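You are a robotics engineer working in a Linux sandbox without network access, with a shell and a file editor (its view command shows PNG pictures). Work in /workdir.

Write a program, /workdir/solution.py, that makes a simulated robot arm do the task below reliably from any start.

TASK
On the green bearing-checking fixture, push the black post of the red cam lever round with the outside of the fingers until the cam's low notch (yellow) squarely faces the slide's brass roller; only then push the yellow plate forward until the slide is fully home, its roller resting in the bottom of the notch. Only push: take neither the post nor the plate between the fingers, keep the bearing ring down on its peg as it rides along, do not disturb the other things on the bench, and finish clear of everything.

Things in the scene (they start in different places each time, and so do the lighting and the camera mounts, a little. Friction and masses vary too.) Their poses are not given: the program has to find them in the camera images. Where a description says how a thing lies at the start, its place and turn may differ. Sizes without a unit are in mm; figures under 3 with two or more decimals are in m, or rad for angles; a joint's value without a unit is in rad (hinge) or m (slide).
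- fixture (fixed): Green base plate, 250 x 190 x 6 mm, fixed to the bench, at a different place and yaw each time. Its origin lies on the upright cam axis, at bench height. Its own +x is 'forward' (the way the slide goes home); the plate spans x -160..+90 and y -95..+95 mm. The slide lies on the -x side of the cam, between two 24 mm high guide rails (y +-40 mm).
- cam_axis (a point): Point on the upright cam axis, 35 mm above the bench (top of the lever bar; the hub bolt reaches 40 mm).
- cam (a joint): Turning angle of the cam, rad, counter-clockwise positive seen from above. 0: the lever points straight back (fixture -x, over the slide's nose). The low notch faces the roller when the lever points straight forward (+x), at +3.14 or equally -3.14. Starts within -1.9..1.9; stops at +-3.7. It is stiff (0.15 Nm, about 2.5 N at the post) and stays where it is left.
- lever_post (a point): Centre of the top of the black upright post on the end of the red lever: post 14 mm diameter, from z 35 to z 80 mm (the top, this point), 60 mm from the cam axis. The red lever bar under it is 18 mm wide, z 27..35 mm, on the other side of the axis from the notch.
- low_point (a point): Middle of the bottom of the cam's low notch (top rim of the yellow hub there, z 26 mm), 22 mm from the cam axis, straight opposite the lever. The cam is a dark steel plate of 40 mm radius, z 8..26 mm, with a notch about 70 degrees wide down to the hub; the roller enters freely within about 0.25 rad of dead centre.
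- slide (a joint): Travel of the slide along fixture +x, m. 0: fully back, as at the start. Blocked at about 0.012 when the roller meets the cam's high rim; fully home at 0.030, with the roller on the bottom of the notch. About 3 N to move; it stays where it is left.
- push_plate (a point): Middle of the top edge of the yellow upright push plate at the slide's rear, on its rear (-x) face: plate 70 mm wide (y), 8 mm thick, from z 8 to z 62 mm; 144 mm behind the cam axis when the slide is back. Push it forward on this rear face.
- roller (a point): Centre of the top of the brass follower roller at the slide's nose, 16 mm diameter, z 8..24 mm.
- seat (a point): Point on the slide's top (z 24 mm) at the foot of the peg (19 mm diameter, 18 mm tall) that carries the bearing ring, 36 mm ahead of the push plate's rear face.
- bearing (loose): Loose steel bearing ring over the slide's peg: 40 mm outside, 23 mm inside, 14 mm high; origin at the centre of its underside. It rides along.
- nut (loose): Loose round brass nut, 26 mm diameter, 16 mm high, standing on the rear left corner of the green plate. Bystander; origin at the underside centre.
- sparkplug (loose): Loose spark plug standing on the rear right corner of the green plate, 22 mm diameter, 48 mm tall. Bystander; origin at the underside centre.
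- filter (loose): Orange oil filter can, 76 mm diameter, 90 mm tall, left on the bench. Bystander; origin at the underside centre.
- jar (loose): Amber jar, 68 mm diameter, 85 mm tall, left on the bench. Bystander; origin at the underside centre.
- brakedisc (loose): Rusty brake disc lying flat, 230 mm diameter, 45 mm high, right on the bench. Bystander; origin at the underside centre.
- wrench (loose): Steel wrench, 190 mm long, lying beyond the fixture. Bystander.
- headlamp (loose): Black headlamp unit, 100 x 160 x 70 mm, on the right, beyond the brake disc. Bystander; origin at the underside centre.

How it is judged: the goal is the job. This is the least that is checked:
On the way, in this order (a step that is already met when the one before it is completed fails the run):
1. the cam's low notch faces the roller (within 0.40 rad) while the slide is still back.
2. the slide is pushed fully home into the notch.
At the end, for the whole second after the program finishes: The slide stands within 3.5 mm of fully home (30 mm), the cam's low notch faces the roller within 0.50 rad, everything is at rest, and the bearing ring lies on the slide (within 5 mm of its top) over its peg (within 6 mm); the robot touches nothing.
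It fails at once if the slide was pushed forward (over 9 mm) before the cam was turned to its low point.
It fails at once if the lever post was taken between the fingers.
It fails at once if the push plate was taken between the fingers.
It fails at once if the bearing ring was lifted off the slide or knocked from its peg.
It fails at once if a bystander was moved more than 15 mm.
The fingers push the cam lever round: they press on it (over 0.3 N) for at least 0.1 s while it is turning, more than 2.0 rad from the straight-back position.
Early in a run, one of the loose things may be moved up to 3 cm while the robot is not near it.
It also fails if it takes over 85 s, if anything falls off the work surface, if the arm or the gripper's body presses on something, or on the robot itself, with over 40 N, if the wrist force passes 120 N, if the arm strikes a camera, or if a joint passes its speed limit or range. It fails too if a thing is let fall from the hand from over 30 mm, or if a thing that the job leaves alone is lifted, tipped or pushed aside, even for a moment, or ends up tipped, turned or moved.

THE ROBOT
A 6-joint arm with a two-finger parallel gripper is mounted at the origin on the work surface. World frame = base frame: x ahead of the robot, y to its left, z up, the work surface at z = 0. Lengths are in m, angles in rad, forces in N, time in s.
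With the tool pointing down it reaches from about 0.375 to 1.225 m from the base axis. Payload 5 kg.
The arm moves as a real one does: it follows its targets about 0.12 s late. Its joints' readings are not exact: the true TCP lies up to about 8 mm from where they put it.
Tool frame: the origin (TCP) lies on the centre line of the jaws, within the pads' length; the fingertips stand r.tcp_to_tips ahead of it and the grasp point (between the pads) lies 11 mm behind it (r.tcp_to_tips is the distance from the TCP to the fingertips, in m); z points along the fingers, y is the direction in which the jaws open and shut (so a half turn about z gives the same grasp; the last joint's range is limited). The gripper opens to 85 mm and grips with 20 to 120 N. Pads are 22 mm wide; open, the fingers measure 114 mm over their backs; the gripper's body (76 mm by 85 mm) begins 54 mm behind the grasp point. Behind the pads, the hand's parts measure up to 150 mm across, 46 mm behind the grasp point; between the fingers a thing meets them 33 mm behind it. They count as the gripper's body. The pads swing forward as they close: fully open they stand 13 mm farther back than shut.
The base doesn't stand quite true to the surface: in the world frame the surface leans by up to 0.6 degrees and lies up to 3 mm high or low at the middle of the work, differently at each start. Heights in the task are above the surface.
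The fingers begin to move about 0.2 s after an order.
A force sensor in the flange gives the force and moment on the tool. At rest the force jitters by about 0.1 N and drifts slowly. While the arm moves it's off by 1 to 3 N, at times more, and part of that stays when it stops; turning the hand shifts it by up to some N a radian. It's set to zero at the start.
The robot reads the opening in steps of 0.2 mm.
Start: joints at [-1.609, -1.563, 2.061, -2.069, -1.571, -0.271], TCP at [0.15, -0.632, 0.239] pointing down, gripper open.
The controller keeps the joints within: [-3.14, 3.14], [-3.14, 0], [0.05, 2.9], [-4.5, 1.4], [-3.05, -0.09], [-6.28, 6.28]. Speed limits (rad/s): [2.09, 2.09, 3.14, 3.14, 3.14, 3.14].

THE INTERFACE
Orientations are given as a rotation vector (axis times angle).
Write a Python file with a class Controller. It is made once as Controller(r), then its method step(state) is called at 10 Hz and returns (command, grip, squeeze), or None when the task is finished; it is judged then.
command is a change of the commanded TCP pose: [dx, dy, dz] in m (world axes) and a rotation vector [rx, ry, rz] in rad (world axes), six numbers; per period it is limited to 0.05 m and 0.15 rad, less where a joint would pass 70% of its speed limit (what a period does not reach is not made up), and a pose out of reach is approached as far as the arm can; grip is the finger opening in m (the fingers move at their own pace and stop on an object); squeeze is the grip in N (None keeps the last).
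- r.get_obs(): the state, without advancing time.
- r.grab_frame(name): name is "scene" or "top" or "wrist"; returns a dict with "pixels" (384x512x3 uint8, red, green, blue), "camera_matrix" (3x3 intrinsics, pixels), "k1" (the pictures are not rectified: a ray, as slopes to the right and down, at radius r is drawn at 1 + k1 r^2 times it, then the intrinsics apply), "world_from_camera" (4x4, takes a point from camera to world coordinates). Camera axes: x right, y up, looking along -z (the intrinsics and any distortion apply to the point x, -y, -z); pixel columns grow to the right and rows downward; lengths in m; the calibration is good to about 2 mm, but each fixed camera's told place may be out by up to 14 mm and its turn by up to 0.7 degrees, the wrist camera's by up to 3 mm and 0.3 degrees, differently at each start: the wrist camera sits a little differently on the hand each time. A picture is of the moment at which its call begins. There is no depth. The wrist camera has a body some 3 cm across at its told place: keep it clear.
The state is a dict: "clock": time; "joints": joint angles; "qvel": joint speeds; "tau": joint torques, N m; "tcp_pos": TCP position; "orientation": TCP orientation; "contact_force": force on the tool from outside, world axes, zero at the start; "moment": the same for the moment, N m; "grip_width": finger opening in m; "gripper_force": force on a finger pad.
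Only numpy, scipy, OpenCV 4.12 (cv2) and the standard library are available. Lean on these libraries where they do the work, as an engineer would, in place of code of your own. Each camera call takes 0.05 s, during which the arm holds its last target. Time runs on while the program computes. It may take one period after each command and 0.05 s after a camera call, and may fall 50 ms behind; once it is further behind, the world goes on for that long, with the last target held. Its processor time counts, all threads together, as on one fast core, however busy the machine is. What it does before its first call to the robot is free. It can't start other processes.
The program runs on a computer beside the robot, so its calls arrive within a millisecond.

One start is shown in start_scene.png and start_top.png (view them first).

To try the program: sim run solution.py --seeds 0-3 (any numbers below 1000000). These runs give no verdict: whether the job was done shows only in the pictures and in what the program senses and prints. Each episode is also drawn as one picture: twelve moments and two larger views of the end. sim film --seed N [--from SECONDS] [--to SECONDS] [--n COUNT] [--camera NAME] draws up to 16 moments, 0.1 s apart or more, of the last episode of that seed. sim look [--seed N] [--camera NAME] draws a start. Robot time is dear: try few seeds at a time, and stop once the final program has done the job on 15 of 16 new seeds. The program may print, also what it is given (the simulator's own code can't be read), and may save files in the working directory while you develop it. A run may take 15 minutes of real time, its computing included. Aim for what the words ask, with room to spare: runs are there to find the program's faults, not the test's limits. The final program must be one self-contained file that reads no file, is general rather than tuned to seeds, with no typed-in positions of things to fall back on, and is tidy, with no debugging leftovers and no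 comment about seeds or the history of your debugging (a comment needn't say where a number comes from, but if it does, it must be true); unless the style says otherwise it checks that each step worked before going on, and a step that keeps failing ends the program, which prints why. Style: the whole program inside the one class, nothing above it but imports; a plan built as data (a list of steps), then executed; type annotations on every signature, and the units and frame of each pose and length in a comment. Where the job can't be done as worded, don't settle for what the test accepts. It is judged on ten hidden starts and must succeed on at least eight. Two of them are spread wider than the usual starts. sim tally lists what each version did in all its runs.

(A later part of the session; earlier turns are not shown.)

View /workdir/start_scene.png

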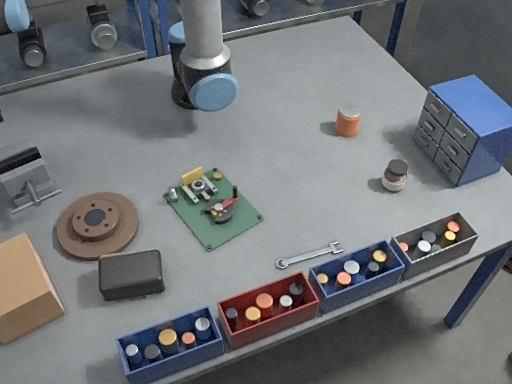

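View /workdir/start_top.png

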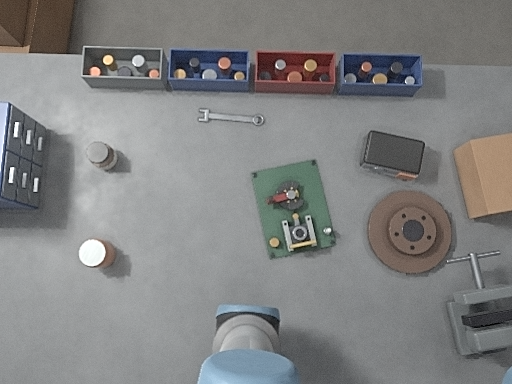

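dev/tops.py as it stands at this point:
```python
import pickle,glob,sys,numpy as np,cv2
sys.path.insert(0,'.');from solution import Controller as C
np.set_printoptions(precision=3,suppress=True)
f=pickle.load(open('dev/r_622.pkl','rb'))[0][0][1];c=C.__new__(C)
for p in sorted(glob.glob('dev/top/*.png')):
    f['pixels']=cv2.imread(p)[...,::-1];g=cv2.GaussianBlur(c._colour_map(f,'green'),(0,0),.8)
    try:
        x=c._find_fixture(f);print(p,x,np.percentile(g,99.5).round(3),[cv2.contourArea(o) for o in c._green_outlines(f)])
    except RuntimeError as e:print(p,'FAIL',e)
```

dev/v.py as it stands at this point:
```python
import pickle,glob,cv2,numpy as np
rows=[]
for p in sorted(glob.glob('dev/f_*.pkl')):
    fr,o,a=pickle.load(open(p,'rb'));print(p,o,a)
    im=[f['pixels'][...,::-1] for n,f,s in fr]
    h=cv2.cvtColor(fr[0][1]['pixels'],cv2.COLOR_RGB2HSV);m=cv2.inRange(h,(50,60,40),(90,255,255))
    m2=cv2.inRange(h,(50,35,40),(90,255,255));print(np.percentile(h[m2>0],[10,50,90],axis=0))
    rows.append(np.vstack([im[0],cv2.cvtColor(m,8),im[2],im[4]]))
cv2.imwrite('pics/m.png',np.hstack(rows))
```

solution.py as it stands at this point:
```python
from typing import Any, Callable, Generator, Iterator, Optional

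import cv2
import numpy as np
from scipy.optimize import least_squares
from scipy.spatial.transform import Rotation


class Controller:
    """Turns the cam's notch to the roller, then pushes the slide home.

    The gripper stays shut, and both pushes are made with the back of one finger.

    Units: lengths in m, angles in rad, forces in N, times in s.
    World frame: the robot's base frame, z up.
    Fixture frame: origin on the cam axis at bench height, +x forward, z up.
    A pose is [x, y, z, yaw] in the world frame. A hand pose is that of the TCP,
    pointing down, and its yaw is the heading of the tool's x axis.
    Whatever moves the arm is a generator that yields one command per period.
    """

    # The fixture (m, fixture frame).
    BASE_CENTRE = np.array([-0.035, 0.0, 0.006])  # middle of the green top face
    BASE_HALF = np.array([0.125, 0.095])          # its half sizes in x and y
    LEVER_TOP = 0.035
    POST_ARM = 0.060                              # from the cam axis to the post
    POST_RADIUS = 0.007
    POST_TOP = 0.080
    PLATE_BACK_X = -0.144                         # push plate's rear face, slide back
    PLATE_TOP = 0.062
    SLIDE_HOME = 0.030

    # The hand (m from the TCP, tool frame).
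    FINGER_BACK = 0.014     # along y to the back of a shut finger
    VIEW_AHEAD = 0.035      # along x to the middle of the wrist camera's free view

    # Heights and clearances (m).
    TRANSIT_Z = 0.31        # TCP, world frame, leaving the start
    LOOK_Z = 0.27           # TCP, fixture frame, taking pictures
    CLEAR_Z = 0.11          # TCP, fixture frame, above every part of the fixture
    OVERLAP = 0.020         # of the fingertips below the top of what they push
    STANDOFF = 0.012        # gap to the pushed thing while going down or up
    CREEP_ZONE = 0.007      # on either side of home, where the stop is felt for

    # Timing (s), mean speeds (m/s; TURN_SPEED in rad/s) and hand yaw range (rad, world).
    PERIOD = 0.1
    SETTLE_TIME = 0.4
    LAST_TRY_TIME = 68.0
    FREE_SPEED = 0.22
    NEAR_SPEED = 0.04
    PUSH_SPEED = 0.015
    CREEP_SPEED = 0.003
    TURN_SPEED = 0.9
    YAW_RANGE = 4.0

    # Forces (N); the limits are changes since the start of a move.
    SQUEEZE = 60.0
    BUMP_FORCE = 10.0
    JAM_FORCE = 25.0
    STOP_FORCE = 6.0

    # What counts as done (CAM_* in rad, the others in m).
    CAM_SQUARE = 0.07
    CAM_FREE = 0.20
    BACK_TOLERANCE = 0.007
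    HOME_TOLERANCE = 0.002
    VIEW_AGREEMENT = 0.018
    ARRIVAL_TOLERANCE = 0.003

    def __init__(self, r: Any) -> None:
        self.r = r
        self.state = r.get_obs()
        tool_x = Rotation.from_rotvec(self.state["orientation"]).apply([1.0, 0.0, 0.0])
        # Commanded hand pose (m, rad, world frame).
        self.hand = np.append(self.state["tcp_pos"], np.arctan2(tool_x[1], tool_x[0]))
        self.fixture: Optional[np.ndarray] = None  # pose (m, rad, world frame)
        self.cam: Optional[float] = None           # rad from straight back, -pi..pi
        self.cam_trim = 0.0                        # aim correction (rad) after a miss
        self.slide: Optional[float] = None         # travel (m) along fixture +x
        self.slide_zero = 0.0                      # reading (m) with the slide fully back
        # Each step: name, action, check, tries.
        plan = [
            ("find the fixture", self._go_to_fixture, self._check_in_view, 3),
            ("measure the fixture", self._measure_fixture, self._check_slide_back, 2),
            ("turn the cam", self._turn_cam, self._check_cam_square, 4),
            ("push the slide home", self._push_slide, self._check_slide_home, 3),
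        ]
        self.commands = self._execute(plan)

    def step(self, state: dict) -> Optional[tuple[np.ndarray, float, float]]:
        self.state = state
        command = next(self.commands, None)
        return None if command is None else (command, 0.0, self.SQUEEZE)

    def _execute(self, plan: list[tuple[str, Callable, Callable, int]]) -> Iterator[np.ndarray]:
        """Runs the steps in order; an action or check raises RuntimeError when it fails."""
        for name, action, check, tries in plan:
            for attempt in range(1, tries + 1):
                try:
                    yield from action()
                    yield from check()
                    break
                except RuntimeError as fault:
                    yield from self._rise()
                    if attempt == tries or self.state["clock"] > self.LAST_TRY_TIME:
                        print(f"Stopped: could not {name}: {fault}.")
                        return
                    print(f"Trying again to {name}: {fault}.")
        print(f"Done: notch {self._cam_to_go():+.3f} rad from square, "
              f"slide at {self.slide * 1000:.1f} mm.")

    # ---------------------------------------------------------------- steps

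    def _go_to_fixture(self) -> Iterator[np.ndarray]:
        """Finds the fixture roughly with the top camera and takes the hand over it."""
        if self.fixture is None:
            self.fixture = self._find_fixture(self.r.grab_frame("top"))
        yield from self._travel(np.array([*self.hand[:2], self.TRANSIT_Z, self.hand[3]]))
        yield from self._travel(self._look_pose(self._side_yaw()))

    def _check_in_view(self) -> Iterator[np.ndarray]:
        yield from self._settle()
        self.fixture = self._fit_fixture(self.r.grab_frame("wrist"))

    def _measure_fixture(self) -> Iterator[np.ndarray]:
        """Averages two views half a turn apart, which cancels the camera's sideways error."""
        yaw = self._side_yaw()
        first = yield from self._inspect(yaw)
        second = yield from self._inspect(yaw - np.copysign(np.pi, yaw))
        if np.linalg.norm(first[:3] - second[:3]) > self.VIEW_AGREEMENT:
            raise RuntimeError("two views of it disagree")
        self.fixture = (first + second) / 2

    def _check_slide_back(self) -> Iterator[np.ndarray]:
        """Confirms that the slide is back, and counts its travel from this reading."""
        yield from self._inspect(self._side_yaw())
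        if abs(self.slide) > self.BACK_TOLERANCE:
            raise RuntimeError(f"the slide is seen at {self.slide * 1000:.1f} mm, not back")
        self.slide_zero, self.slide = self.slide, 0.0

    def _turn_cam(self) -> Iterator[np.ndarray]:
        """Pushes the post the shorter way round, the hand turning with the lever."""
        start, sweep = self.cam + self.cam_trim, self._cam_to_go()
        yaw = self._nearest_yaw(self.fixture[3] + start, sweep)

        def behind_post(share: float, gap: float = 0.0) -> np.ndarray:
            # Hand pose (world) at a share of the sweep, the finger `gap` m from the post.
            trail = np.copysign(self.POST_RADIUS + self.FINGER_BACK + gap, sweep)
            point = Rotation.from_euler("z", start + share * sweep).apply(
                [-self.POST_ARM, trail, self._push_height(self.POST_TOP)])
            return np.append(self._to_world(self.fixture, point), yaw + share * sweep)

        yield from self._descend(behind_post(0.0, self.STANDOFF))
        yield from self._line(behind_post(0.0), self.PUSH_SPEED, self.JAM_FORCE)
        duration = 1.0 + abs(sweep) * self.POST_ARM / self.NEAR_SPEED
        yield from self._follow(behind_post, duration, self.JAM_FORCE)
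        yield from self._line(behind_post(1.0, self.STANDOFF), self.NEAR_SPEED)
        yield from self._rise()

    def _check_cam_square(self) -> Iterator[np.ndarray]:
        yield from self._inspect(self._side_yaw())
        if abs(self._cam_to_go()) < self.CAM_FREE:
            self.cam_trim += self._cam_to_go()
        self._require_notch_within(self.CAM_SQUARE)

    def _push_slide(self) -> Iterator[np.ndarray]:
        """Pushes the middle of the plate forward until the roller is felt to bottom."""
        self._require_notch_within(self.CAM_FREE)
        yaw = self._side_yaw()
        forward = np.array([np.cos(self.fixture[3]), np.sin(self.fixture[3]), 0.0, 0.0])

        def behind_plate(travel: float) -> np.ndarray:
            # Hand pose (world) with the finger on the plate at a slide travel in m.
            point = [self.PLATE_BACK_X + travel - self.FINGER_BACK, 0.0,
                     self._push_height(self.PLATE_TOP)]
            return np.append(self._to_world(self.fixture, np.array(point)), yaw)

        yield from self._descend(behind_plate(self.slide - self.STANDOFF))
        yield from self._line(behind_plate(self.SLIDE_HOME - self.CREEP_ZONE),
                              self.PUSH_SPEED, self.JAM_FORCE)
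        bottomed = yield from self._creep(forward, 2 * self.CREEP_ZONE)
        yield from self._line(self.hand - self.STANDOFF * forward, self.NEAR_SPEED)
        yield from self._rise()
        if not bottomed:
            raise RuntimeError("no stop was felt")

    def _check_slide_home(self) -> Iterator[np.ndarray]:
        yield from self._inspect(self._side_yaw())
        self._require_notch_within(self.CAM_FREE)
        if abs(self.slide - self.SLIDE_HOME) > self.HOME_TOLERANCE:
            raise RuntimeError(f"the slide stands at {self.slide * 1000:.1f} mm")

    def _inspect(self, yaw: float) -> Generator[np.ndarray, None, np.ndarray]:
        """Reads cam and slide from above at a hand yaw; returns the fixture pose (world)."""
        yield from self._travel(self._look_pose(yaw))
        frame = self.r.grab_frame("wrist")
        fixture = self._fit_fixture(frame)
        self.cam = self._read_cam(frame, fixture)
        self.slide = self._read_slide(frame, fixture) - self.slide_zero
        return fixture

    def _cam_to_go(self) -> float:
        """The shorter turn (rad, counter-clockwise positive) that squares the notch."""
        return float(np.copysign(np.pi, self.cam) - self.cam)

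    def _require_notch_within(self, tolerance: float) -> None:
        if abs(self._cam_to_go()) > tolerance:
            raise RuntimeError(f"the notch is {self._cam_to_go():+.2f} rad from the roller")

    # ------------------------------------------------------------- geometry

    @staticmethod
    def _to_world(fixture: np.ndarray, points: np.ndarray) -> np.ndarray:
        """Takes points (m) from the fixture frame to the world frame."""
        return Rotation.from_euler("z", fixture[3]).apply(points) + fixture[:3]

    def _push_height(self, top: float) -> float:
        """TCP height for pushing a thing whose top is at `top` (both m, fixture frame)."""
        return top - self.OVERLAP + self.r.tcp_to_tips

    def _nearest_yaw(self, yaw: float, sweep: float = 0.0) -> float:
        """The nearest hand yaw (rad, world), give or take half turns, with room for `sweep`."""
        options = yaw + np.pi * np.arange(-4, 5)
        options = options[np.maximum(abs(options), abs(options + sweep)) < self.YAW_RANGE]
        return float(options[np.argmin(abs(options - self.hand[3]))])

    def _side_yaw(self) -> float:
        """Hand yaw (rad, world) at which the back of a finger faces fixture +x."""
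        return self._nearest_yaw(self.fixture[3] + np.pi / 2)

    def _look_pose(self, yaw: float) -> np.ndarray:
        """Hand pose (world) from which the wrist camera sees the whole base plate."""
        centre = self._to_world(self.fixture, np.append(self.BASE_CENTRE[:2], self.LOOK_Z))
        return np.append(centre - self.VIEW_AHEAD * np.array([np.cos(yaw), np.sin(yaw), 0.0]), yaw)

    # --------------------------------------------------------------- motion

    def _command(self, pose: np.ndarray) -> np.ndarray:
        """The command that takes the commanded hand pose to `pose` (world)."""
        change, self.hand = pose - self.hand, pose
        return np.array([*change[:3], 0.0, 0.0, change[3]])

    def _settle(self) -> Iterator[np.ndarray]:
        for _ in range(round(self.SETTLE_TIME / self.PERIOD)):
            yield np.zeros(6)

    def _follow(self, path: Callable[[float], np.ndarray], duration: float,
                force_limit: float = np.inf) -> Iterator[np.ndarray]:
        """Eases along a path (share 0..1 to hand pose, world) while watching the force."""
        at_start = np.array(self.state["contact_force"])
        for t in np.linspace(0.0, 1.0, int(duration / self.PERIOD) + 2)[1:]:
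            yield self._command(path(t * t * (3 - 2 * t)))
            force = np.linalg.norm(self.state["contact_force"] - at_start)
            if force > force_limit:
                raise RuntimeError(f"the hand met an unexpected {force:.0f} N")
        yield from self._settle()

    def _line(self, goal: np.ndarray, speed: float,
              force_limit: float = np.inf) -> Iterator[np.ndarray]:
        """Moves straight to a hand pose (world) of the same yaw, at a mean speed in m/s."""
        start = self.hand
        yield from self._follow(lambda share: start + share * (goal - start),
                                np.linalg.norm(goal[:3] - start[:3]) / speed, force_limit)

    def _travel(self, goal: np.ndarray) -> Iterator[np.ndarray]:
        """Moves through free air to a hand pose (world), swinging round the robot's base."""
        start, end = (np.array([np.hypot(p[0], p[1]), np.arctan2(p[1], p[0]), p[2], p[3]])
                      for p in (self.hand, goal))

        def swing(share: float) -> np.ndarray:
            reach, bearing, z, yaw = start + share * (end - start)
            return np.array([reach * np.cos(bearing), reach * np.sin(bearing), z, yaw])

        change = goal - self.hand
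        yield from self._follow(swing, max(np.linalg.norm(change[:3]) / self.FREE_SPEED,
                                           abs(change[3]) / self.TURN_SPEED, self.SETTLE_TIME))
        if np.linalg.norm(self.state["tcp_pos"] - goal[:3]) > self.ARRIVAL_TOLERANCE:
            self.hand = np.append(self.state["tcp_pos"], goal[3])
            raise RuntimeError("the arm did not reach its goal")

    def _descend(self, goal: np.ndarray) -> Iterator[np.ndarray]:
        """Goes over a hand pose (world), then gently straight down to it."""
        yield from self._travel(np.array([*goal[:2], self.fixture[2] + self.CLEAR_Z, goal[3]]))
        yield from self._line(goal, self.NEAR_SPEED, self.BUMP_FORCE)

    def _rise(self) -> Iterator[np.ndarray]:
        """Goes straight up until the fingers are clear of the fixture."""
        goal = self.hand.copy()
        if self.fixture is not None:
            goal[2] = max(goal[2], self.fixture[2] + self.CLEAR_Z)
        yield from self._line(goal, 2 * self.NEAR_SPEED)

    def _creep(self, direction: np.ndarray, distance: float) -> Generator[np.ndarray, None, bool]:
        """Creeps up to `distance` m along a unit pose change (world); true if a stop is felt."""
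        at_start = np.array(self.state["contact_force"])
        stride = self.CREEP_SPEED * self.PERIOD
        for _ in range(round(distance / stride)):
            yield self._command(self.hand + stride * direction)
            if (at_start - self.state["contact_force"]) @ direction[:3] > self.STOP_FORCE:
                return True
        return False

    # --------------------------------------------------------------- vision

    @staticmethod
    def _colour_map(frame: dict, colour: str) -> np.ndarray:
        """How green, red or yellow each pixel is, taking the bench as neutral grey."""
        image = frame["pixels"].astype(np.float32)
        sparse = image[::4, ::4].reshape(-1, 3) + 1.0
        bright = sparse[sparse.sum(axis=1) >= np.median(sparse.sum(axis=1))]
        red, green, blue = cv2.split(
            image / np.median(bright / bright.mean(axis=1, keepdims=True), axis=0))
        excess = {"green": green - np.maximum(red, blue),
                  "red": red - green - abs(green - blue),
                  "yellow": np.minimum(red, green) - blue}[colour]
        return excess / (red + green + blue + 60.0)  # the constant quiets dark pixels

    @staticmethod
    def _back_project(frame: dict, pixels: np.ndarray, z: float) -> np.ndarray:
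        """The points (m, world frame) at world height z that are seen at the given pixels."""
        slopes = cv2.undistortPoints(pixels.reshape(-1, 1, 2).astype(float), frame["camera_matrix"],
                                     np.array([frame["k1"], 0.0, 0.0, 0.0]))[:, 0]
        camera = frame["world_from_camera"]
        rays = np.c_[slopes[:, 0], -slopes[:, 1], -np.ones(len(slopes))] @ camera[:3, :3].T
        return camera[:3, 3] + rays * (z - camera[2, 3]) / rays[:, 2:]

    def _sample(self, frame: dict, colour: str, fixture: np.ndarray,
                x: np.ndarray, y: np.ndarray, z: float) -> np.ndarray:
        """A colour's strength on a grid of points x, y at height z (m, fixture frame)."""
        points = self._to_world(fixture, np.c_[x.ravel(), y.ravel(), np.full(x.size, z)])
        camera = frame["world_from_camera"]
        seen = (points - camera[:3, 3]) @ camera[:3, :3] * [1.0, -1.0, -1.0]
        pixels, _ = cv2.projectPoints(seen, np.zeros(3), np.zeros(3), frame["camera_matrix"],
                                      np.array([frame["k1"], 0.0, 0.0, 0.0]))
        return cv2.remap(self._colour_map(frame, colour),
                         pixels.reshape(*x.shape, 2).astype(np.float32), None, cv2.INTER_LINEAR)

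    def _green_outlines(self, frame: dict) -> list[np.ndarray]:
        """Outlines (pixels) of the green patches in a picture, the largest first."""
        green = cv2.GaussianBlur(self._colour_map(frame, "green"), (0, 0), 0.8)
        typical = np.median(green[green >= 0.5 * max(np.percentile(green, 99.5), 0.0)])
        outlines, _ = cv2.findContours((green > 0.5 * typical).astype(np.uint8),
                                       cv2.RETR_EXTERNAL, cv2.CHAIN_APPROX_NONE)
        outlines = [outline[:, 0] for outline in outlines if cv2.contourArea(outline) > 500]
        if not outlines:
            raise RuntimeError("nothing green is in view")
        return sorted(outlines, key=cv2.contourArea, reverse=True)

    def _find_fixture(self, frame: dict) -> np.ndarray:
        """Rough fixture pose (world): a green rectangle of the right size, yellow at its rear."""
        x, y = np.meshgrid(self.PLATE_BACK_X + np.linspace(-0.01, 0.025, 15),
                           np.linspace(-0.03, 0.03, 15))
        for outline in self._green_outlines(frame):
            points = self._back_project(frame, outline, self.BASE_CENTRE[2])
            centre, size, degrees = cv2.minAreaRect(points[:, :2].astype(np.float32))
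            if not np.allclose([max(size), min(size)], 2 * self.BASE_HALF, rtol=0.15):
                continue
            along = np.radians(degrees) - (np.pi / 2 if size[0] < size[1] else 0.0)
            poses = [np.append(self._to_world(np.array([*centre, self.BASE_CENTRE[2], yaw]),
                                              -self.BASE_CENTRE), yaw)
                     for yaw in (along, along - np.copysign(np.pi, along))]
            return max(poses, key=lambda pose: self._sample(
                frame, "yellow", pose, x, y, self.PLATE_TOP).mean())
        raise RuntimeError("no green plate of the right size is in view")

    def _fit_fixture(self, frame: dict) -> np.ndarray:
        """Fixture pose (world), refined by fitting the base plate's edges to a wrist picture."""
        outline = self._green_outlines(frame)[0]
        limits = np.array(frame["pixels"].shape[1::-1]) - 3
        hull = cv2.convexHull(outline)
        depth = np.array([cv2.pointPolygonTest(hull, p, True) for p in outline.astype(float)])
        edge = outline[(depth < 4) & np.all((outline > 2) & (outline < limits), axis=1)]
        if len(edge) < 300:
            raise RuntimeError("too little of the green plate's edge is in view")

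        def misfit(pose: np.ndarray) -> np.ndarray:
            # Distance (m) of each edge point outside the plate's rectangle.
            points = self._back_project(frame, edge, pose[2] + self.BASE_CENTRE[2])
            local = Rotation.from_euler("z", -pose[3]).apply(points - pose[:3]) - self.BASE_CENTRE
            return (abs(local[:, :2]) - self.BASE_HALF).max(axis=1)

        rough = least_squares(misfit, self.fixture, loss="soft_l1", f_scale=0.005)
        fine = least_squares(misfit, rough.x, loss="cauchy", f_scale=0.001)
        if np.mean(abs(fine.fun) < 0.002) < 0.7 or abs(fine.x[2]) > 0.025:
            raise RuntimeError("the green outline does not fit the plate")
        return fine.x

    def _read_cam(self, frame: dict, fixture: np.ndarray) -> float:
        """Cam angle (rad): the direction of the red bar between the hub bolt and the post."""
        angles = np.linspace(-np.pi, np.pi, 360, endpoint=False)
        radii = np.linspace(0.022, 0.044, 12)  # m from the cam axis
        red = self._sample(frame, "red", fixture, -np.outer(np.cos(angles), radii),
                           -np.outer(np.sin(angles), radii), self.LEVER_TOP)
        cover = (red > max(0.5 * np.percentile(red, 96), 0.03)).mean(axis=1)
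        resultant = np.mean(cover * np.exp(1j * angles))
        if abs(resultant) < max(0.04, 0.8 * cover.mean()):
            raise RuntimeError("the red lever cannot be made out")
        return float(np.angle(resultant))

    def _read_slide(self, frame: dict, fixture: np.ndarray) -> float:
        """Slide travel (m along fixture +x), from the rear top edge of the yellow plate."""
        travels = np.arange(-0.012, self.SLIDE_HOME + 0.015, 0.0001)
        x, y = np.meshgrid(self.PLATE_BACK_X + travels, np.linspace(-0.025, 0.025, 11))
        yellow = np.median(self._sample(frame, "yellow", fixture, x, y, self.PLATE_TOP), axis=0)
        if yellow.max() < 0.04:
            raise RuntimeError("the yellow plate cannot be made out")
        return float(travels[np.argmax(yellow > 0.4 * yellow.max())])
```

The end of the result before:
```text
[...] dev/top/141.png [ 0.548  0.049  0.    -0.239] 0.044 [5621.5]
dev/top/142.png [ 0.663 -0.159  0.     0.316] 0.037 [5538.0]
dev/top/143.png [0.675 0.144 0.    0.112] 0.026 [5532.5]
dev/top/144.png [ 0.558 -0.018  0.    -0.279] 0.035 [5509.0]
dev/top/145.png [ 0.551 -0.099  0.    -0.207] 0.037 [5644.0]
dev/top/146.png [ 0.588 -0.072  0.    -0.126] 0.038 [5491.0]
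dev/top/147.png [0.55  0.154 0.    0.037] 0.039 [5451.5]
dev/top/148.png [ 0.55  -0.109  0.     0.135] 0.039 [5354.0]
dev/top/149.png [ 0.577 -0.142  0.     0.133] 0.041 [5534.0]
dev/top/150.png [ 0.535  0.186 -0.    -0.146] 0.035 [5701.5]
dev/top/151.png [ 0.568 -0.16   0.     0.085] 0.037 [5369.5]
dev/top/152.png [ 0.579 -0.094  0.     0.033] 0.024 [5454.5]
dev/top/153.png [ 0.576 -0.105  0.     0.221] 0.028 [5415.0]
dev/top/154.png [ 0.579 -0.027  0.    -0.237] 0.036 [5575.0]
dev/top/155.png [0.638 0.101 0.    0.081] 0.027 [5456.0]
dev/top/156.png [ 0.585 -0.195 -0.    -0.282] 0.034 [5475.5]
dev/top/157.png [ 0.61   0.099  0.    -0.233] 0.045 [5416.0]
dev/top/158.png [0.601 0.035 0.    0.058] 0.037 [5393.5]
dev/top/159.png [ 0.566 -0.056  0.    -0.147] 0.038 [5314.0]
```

```bash
cd /workdir; python3 - <<'E'
s=open('solution.py').read()
def rep(a,b):
    global s
    assert s.count(a)==1,a
    s=s.replace(a,b)
rep("""        start, sweep = self.cam +""","""        yield from self._inspect(self._side_yaw())
        start, sweep = self.cam +""")
rep("""        self._require_notch_within(self.CAM_FREE)
        yaw = self._side_yaw()
""","""        yaw = self._side_yaw()
        yield from self._inspect(yaw)
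        self._require_notch_within(self.CAM_FREE)
""")
rep("""            self.fixture = self._find_fixture(self.r.grab_frame("top"))
""","""            try:
                self.fixture = self._find_fixture(self.r.grab_frame("top"))
            except RuntimeError:
                self.fixture = self._find_fixture(self.r.grab_frame("scene"))
""")
rep("roughly with the top camera","roughly with a fixed camera")
rep("LAST_TRY_TIME = 68.0","LAST_TRY_TIME = 60.0")
open('solution.py','w').write(s)
E
python3 - <<'E'
import pickle,glob,numpy as np,solution
from solution import Controller as C
np.set_printoptions(precision=3,suppress=True)
for p in glob.glob('dev/f_*.pkl'):
    fr=pickle.load(open(p,'rb'))[0];c=C.__new__(C);print(c._find_fixture(fr[0][1]),c._find_fixture(fr[1][1]))
E
cat solution.py - > dev/reach.py <<'E'
Base=Controller
class Controller(Base):
    def _execute(s,plan):
        yield from s._travel(np.array([*s.hand[:2],.31,s.hand[3]]))
        yield from s._travel(np.array([.4,0,.25,1.57]))
        for x,z in((.37,.11),(.33,.11),(.33,.05),(.30,.05)):
            yield from s._line(np.array([x,0,z,1.57]),.1)
            print(x,z,s.state['tcp_pos'].round(4),s.state['joints'].round(2),s.state['tau'].round(1))
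E
sim run dev/reach.py --seeds 137
```

```text
[ 0.643 -0.094  0.    -0.345] [ 0.617 -0.086  0.    -0.352]
[ 0.658 -0.092  0.     0.057] [ 0.666 -0.085  0.     0.066]
[ 0.646  0.152  0.    -0.189] [ 0.634  0.166  0.    -0.197]
seed 137: ran (10.4 s)
  peaks (forces smoothed over 0.04 s; joint_speed as a share of its limit): {'wrist_N': 1.43, 'joint_speed': 0.25}
  printed:
    0.37 0.11 [ 0.37 -0.    0.11] [-0.49 -1.98  2.64 -2.23 -1.57 -2.06] [  0.2   0.7 -37.2  -4.2   0.    0.1]
    0.33 0.11 [ 0.33 -0.    0.11] [-0.56 -2.11  2.7  -2.15 -1.57 -2.13] [  0.2  10.2 -39.3  -4.1  -0.1   0. ]
    0.33 0.05 [0.33 0.   0.05] [-0.56 -1.95  2.77 -2.39 -1.57 -2.13] [  0.1   2.9 -32.7  -4.1   0.1   0. ]
    0.3 0.05 [ 0.3  -0.    0.05] [-0.62 -2.08  2.82 -2.31 -1.57 -2.19] [  0.1  11.4 -35.2  -4.1   0.    0. ]
seed 137 drawn, picture: /workdir/pics/film_9_137.png
1 run
```

```bash
cd /workdir; cat solution.py dev/log.txt > dev/t.py; sim run dev/t.py --seeds 130,137,152
python3 - <<'E'
import pickle,glob,numpy as np,solution
from solution import Controller as C
ls=solution.least_squares;out=[]
def w(*a,**k):
    r=ls(*a,**k)
    if k['loss']=='cauchy':out.append((len(r.fun),round(float(np.mean(abs(r.fun)<.002)),2)))
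    return r
solution.least_squares=w
for p in glob.glob('dev/r_*.pkl'):
    fr=pickle.load(open(p,'rb'))[0];c=C.__new__(C);c.fixture=c._find_fixture(fr[0][1]);out.clear()
    for n,f,s in fr[1:]:x=c._fit_fixture(f)
    print(p,out,[round(float(np.percentile(c._colour_map(f,k)[:200,150:400],99.5)),3) for k in('red','yellow','green')])
E
```

```text
seed 130: ran (40.05 s)
  peaks (forces smoothed over 0.04 s; joint_speed as a share of its limit): {'wrist_N': 16.86, 'joint_speed': 0.44}
  printed:
    t 5.5 yaw -1.63 [ 0.5321 -0.1881  0.002  -0.0655] cam 0.178 slide -1.8
    t 9.4 yaw 1.51 [ 0.5353 -0.1908  0.0021 -0.0636] cam 0.175 slide -2.0
    t 10.4 yaw 1.51 [ 0.5353 -0.1904  0.0019 -0.0635] cam 0.208 slide -1.8
    t 11.3 yaw 1.51 [ 0.5353 -0.1904  0.0019 -0.0635] cam 0.209 slide 0.0
    t 25.9 yaw 1.51 [ 0.5353 -0.1904  0.0019 -0.0636] cam 3.102 slide 0.1
    t 26.9 yaw 1.51 [ 0.5353 -0.1904  0.002  -0.0636] cam 3.103 slide 0.0
    t 38.7 yaw 1.51 [ 0.5353 -0.1903  0.002  -0.0639] cam 3.097 slide 29.4
    Done: notch +0.044 rad from square, slide at 29.4 mm.
    dev/r_6931.pkl
seed 137: ran (38.05 s)
  peaks (forces smoothed over 0.04 s; joint_speed as a share of its limit): {'wrist_N': 17.61, 'joint_speed': 0.44}
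  printed:
    t 6.2 yaw -1.49 [ 6.983e-01 -9.210e-02  2.000e-04  8.240e-02] cam 1.553 slide -1.9
    t 10.2 yaw 1.65 [ 6.989e-01 -8.480e-02  1.000e-04  8.250e-02] cam 1.536 slide -2.3
    t 11.1 yaw 1.65 [ 0.6992 -0.0847  0.001   0.0809] cam 1.531 slide -2.3
    t 12.1 yaw 1.65 [ 6.991e-01 -8.470e-02  6.000e-04  8.140e-02] cam 1.533 slide -0.1
    t 23.8 yaw 1.65 [ 0.6993 -0.0849  0.001   0.0799] cam 3.107 slide -0.1
    t 24.8 yaw 1.65 [ 0.6992 -0.0849  0.0012  0.08  ] cam 3.106 slide 0.0
    t 36.7 yaw 1.65 [ 0.6992 -0.0847  0.0008  0.0806] cam 3.101 slide 29.7
    Done: notch +0.041 rad from square, slide at 29.7 mm.
    dev/r_6197.pkl
seed 152: ran (38.45 s)
  peaks (forces smoothed over 0.04 s; joint_speed as a share of its limit): {'wrist_N': 17.26, 'joint_speed': 0.44}
  printed:
    t 5.9 yaw -1.55 [ 0.5618 -0.0821  0.001   0.0209] cam -1.239 slide -2.1
    t 9.8 yaw 1.59 [ 0.5625 -0.0782  0.0016  0.0213] cam -1.232 slide -1.8
    t 10.8 yaw 1.59 [ 0.5625 -0.0781  0.0013  0.0203] cam -1.235 slide -1.9
    t 11.8 yaw 1.59 [ 0.5625 -0.078   0.0011  0.02  ] cam -1.233 slide 0.0
    t 24.0 yaw -1.55 [ 0.5616 -0.0819  0.0018  0.0199] cam 3.140 slide 0.1
    t 24.9 yaw -1.55 [ 0.5617 -0.0819  0.0017  0.0197] cam 3.141 slide 0.0
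    t 37.1 yaw -1.55 [ 5.612e-01 -8.210e-02  1.000e-04  2.040e-02] cam -3.128 slide 29.9
    Done: notch -0.013 rad from square, slide at 29.9 mm.
    dev/r_1345.pkl
seed 130 drawn, picture: /workdir/pics/film_12_130.png
seed 137 drawn, picture: /workdir/pics/film_12_137.png
seed 152 drawn, picture: /workdir/pics/film_12_152.png
3 run
dev/r_622.pkl [(730, 0.93), (711, 0.93), (682, 0.94), (686, 0.94), (674, 0.94), (693, 0.94), (677, 0.94), (693, 0.94)] [0.216, 0.131, 0.052]
dev/r_5057.pkl [(732, 0.95), (729, 0.95), (703, 0.94), (701, 0.94), (705, 0.94), (788, 0.92)] [0.198, 0.133, 0.056]
dev/r_6931.pkl [(737, 0.97), (733, 0.95), (734, 0.95), (724, 0.95), (723, 0.95), (715, 0.95), (721, 0.95), (816, 0.93)] [0.21, 0.117, 0.054]
dev/r_6197.pkl [(599, 0.94), (653, 0.91), (635, 0.91), (623, 0.92), (634, 0.91), (643, 0.93), (629, 0.92), (706, 0.92)] [0.148, 0.117, 0.056]
dev/r_9854.pkl [(505, 0.93), (701, 0.95), (717, 0.94), (705, 0.95), (695, 0.95), (734, 0.94), (722, 0.95), (711, 0.94)] [0.176, 0.117, 0.054]
dev/r_1345.pkl [(646, 0.93), (692, 0.91), (655, 0.95), (658, 0.93), (648, 0.93), (695, 0.91), (698, 0.9), (423, 0.84)] [0.203, 0.126, 0.042]
dev/r_242.pkl [(676, 0.96), (692, 0.96), (667, 0.95), (691, 0.94), (685, 0.94), (783, 0.91)] [0.248, 0.119, 0.057]
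```

```bash
cd /workdir; python3 - <<'E'
import pickle,numpy as np,cv2
from solution import Controller as C
c=C.__new__(C);cols=[]
for p,i in(('1345',-1),('6197',-1),('6931',4)):
    f=pickle.load(open(f'dev/r_{p}.pkl','rb'))[0][i][1];im=f['pixels'][...,::-1].copy()
    for k,o in enumerate(c._green_outlines(f)):cv2.polylines(im,[o],True,(255,0,255) if k==0 else (0,255,255))
    g=np.dstack([c._colour_map(f,'yellow')*0,c._colour_map(f,'green')*4000,c._colour_map(f,'red')*1000]).clip(0,255).astype('uint8')
    cols.append(np.vstack([im,g]))
cv2.imwrite('pics/m.png',np.hstack(cols))
E
```

View /workdir/pics/m.png

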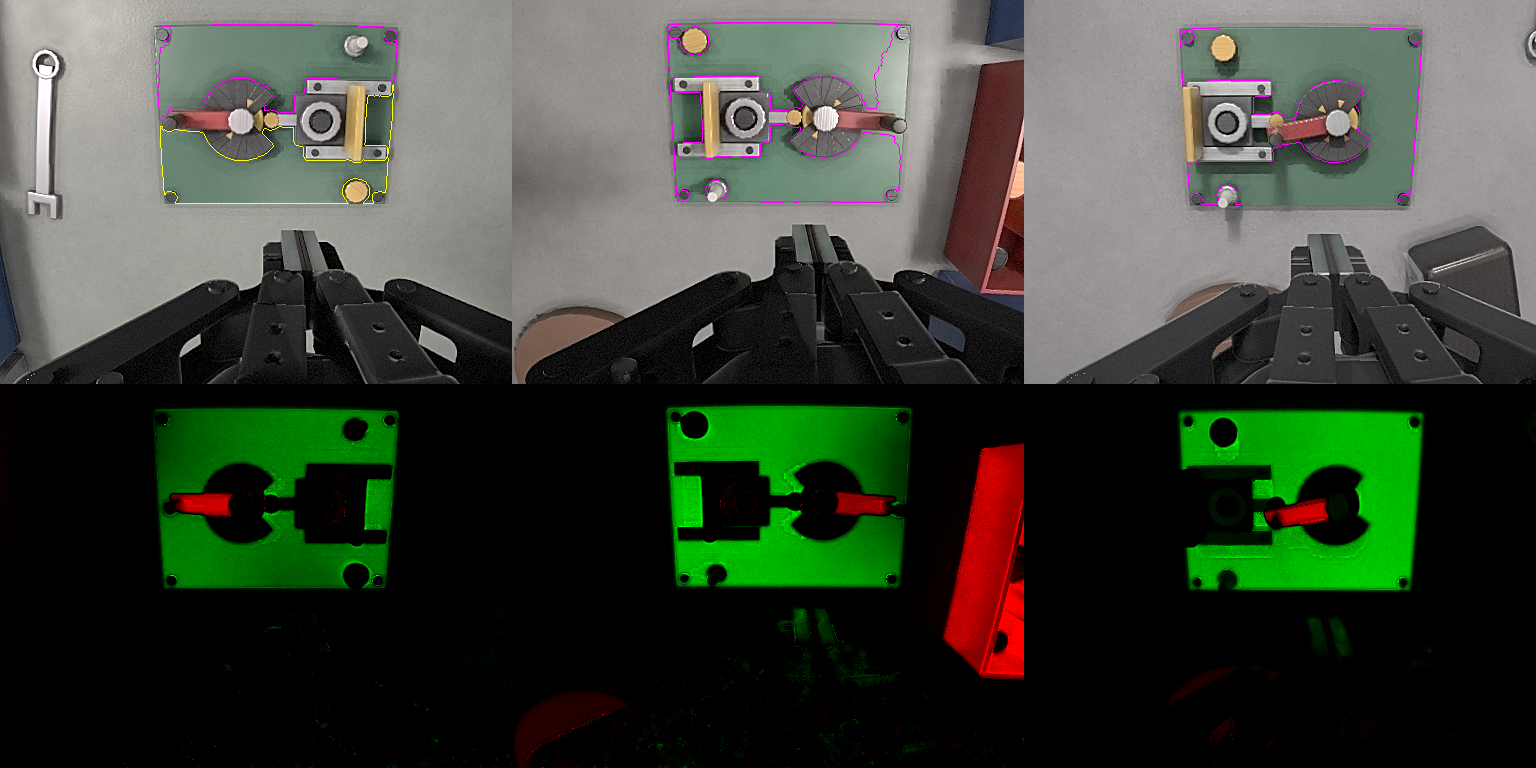

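```bash
cd /workdir; python3 - <<'E'
s=open('solution.py').read()
def rep(a,b):
    global s
    assert s.count(a)==1,a
    s=s.replace(a,b)
rep("""        outlines, _ = cv2.findContours((green > 0.5 * typical).astype(np.uint8),
""","""        # Glare pales the paint, so the edge is put at half of the nearby green.
        nearby = np.clip(cv2.dilate(green, np.ones((9, 9), np.uint8)), 0.5 * typical, typical)
        outlines, _ = cv2.findContours((green > 0.5 * nearby).astype(np.uint8),
""")
rep("""        outline = self._green_outlines(frame)[0]
""","""        patches = self._green_outlines(frame)  # lever and slide can cut the green in two
        outline = np.vstack([patch for patch in patches
                             if cv2.contourArea(patch) > 0.25 * cv2.contourArea(patches[0])])
""")
open('solution.py','w').write(s)
E
python3 dev/tops.py | awk '{print}' | grep -c -v FAIL;  python3 dev/tops.py | grep -E 'FAIL|,'
python3 - <<'E'
import pickle,glob,numpy as np,solution
from solution import Controller as C
np.set_printoptions(precision=4,suppress=True)
ls=solution.least_squares;out=[]
def w(*a,**k):
    r=ls(*a,**k)
    if k['loss']=='cauchy':out.append((len(r.fun),round(float(np.mean(abs(r.fun)<.002)),2)))
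    return r
solution.least_squares=w
for p in glob.glob('dev/r_*.pkl'):
    fr=pickle.load(open(p,'rb'))[0];c=C.__new__(C);c.fixture=c._find_fixture(fr[0][1]);out.clear()
    for n,f,s in fr[1:]:x=c._fit_fixture(f)
    print(p,np.min(out,0),x,round(c._read_cam(f,x),3),round(c._read_slide(f,x),4))
E
sim run solution.py --seeds 1000-1003
```

```text
60
dev/r_622.pkl [713.     0.94] [ 0.639  -0.1012  0.0049 -0.3394] 3.017 -0.0013
dev/r_5057.pkl [728.     0.96] [ 0.6512  0.1496  0.0051 -0.1934] 3.14 0.0267
dev/r_6931.pkl [723.     0.96] [ 0.5351 -0.1903  0.0024 -0.064 ] 3.098 0.0278
dev/r_6197.pkl [740.     0.96] [ 0.6996 -0.0845  0.0024  0.0828] 3.096 0.0273
dev/r_9854.pkl [516.     0.97] [0.6365 0.0487 0.0032 0.3124] 3.019 -0.0012
dev/r_1345.pkl [719.     0.92] [ 0.562  -0.0819  0.0023  0.0208] -3.141 0.0277
dev/r_242.pkl [725.     0.95] [ 0.6413 -0.0955  0.0002 -0.2901] 3.126 0.0274
seed 1000: ran (38.25 s)
  peaks (forces smoothed over 0.04 s; joint_speed as a share of its limit): {'wrist_N': 17.01, 'joint_speed': 0.44}
  printed:
    Done: notch +0.042 rad from square, slide at 29.6 mm.
seed 1001: ran (38.75 s)
  peaks (forces smoothed over 0.04 s; joint_speed as a share of its limit): {'wrist_N': 13.82, 'joint_speed': 0.44}
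  printed:
    Done: notch +0.002 rad from square, slide at 29.2 mm.
seed 1002: ran (38.85 s)
  peaks (forces smoothed over 0.04 s; joint_speed as a share of its limit): {'wrist_N': 16.13, 'joint_speed': 0.44}
  printed:
    Done: notch +0.038 rad from square, slide at 29.6 mm.
seed 1003: ran (38.45 s)
  peaks (forces smoothed over 0.04 s; joint_speed as a share of its limit): {'wrist_N': 16.57, 'joint_speed': 0.44}
  printed:
    Done: notch +0.034 rad from square, slide at 29.0 mm.
seed 1000 drawn, picture: /workdir/pics/film_16_1000.png
seed 1001 drawn, picture: /workdir/pics/film_16_1001.png
seed 1002 drawn, picture: /workdir/pics/film_16_1002.png
seed 1003 drawn, picture: /workdir/pics/film_16_1003.png
4 run
```

```bash
cd /workdir; sim run solution.py --seeds 1004-1009 | grep -v drawn; sim run solution.py --seeds 1010-1015 | grep -v drawn; sim tally
python3 - <<'E'
import cv2,glob,numpy as np
t=[]
for s in range(1000,1016):
    im=cv2.imread(glob.glob(f'pics/film_*_{s}.png')[0])[690:950,130:500].copy();cv2.putText(im,str(s),(2,14),0,.5,(0,255,255));t.append(im)
cv2.imwrite('pics/m.png',np.vstack([np.hstack(t[i:i+4]) for i in range(0,16,4)]))
E
sim film --seed 1012 --from 13 --to 37 --n 16 --camera wrist
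```

View /workdir/pics/m.png

```text
seed 1004: ran (37.85 s)
  peaks (forces smoothed over 0.04 s; joint_speed as a share of its limit): {'wrist_N': 18.13, 'joint_speed': 0.44}
  printed:
    Done: notch +0.016 rad from square, slide at 29.2 mm.
seed 1005: ran (40.85 s)
  peaks (forces smoothed over 0.04 s; joint_speed as a share of its limit): {'wrist_N': 14.32, 'joint_speed': 0.44}
  printed:
    Done: notch +0.027 rad from square, slide at 29.4 mm.
seed 1006: ran (38.75 s)
  peaks (forces smoothed over 0.04 s; joint_speed as a share of its limit): {'wrist_N': 15.35, 'joint_speed': 0.44}
  printed:
    Done: notch +0.013 rad from square, slide at 29.5 mm.
seed 1007: ran (37.85 s)
  peaks (forces smoothed over 0.04 s; joint_speed as a share of its limit): {'wrist_N': 18.27, 'joint_speed': 0.44}
  printed:
    Done: notch -0.006 rad from square, slide at 29.5 mm.
seed 1008: ran (38.25 s)
  peaks (forces smoothed over 0.04 s; joint_speed as a share of its limit): {'wrist_N': 13.08, 'joint_speed': 0.44}
  printed:
    Done: notch -0.034 rad from square, slide at 28.9 mm.
seed 1009: ran (37.65 s)
  peaks (forces smoothed over 0.04 s; joint_speed as a share of its limit): {'wrist_N': 20.02, 'joint_speed': 0.44}
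  printed:
    Done: notch +0.006 rad from square, slide at 29.2 mm.
6 run
seed 1010: ran (38.45 s)
  peaks (forces smoothed over 0.04 s; joint_speed as a share of its limit): {'wrist_N': 16.98, 'joint_speed': 0.44}
  printed:
    Done: notch +0.002 rad from square, slide at 28.2 mm.
seed 1011: ran (37.85 s)
  peaks (forces smoothed over 0.04 s; joint_speed as a share of its limit): {'wrist_N': 17.72, 'joint_speed': 0.44}
  printed:
    Done: notch +0.025 rad from square, slide at 29.5 mm.
seed 1012: ran (38.35 s)
  peaks (forces smoothed over 0.04 s; joint_speed as a share of its limit): {'wrist_N': 13.99, 'joint_speed': 0.44}
  printed:
    Done: notch -0.008 rad from square, slide at 29.5 mm.
seed 1013: ran (38.35 s)
  peaks (forces smoothed over 0.04 s; joint_speed as a share of its limit): {'wrist_N': 13.74, 'joint_speed': 0.44}
  printed:
    Done: notch +0.032 rad from square, slide at 29.9 mm.
seed 1014: ran (38.15 s)
  peaks (forces smoothed over 0.04 s; joint_speed as a share of its limit): {'wrist_N': 12.35, 'joint_speed': 0.44}
  printed:
    Done: notch +0.007 rad from square, slide at 29.4 mm.
seed 1015: ran (38.75 s)
  peaks (forces smoothed over 0.04 s; joint_speed as a share of its limit): {'wrist_N': 17.44, 'joint_speed': 0.44}
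  printed:
    Done: notch +0.020 rad from square, slide at 29.1 mm.
6 run
version 1, dev/p0.py: 1 runs, on seeds 0; peak wrist force 0 N, highest fall 0 mm, largest shift of a thing to be left alone 0 mm
version 2, dev/p1.py: 3 runs, on seeds 0,3,7; peak wrist force 2 N, highest fall 0 mm, largest shift of a thing to be left alone 0 mm
version 3, dev/t.py: 2 runs, on seeds 0-1; peak wrist force 4 N, highest fall 0 mm, largest shift of a thing to be left alone 0 mm
version 4, dev/t.py: 2 runs, on seeds 2,7; peak wrist force 17 N, highest fall 0 mm, largest shift of a thing to be left alone 0 mm
version 5, dev/reach.py: 1 runs, on seeds 137; peak wrist force 1 N, highest fall 0 mm, largest shift of a thing to be left alone 0 mm
version 6, dev/t.py: 3 runs, on seeds 130,137,152; peak wrist force 18 N, highest fall 0 mm, largest shift of a thing to be left alone 0 mm
version 7, solution.py as it stands: 16 runs, on seeds 1000-1015; peak wrist force 20 N, highest fall 0 mm, largest shift of a thing to be left alone 0 mm
picture: /workdir/pics/part_1_1012.png
```

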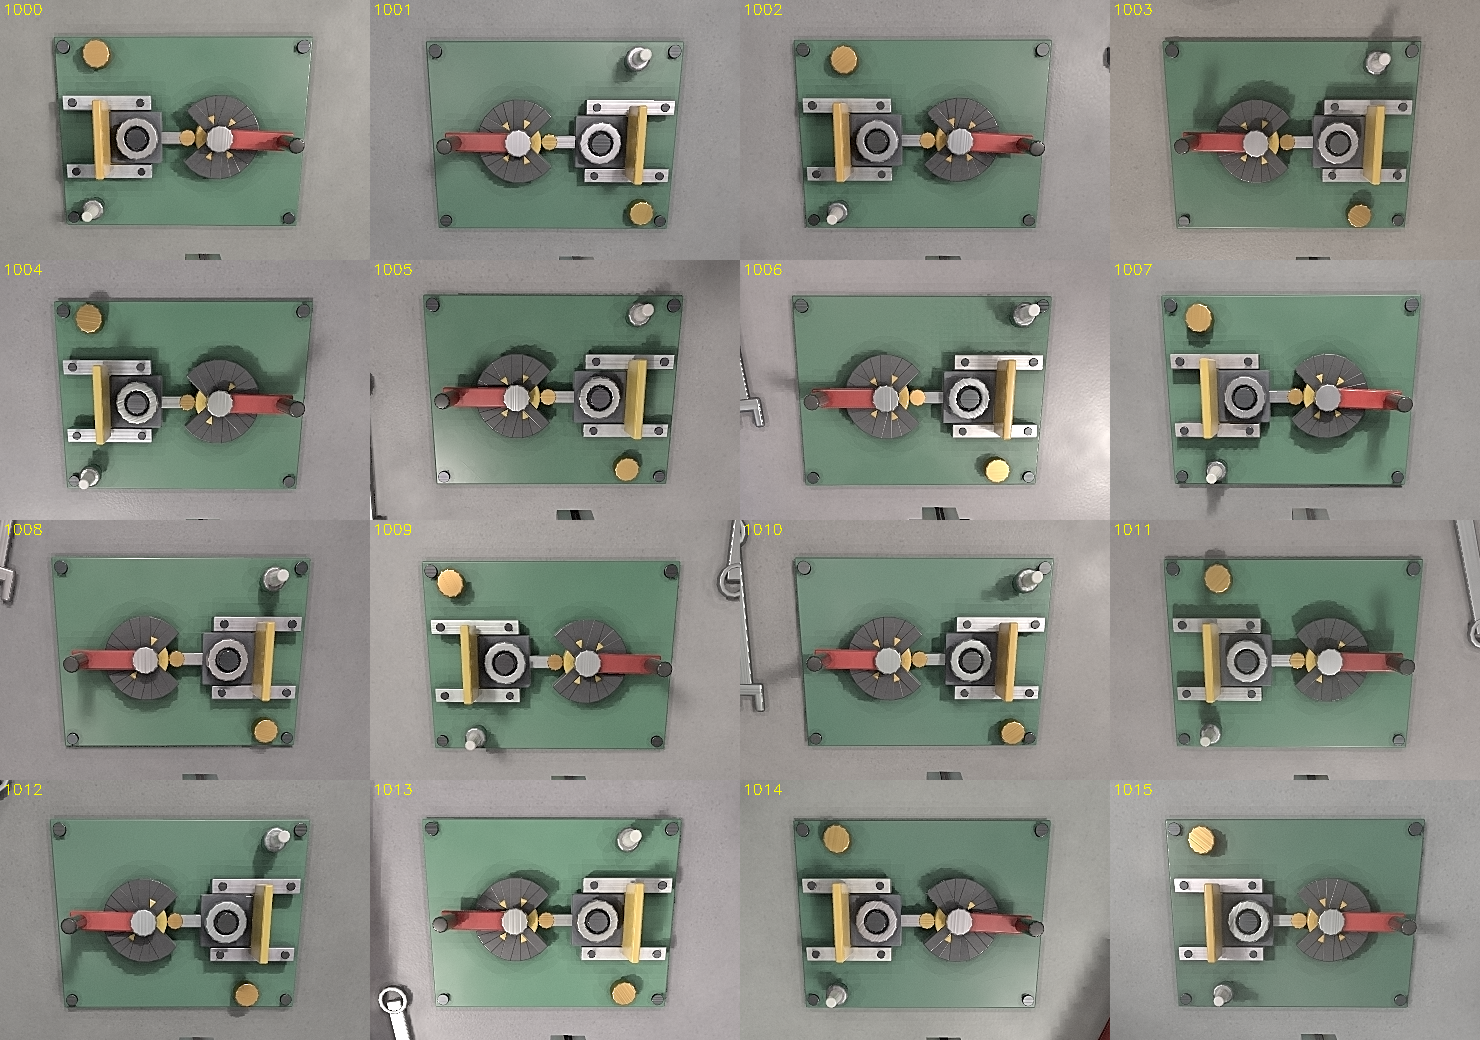

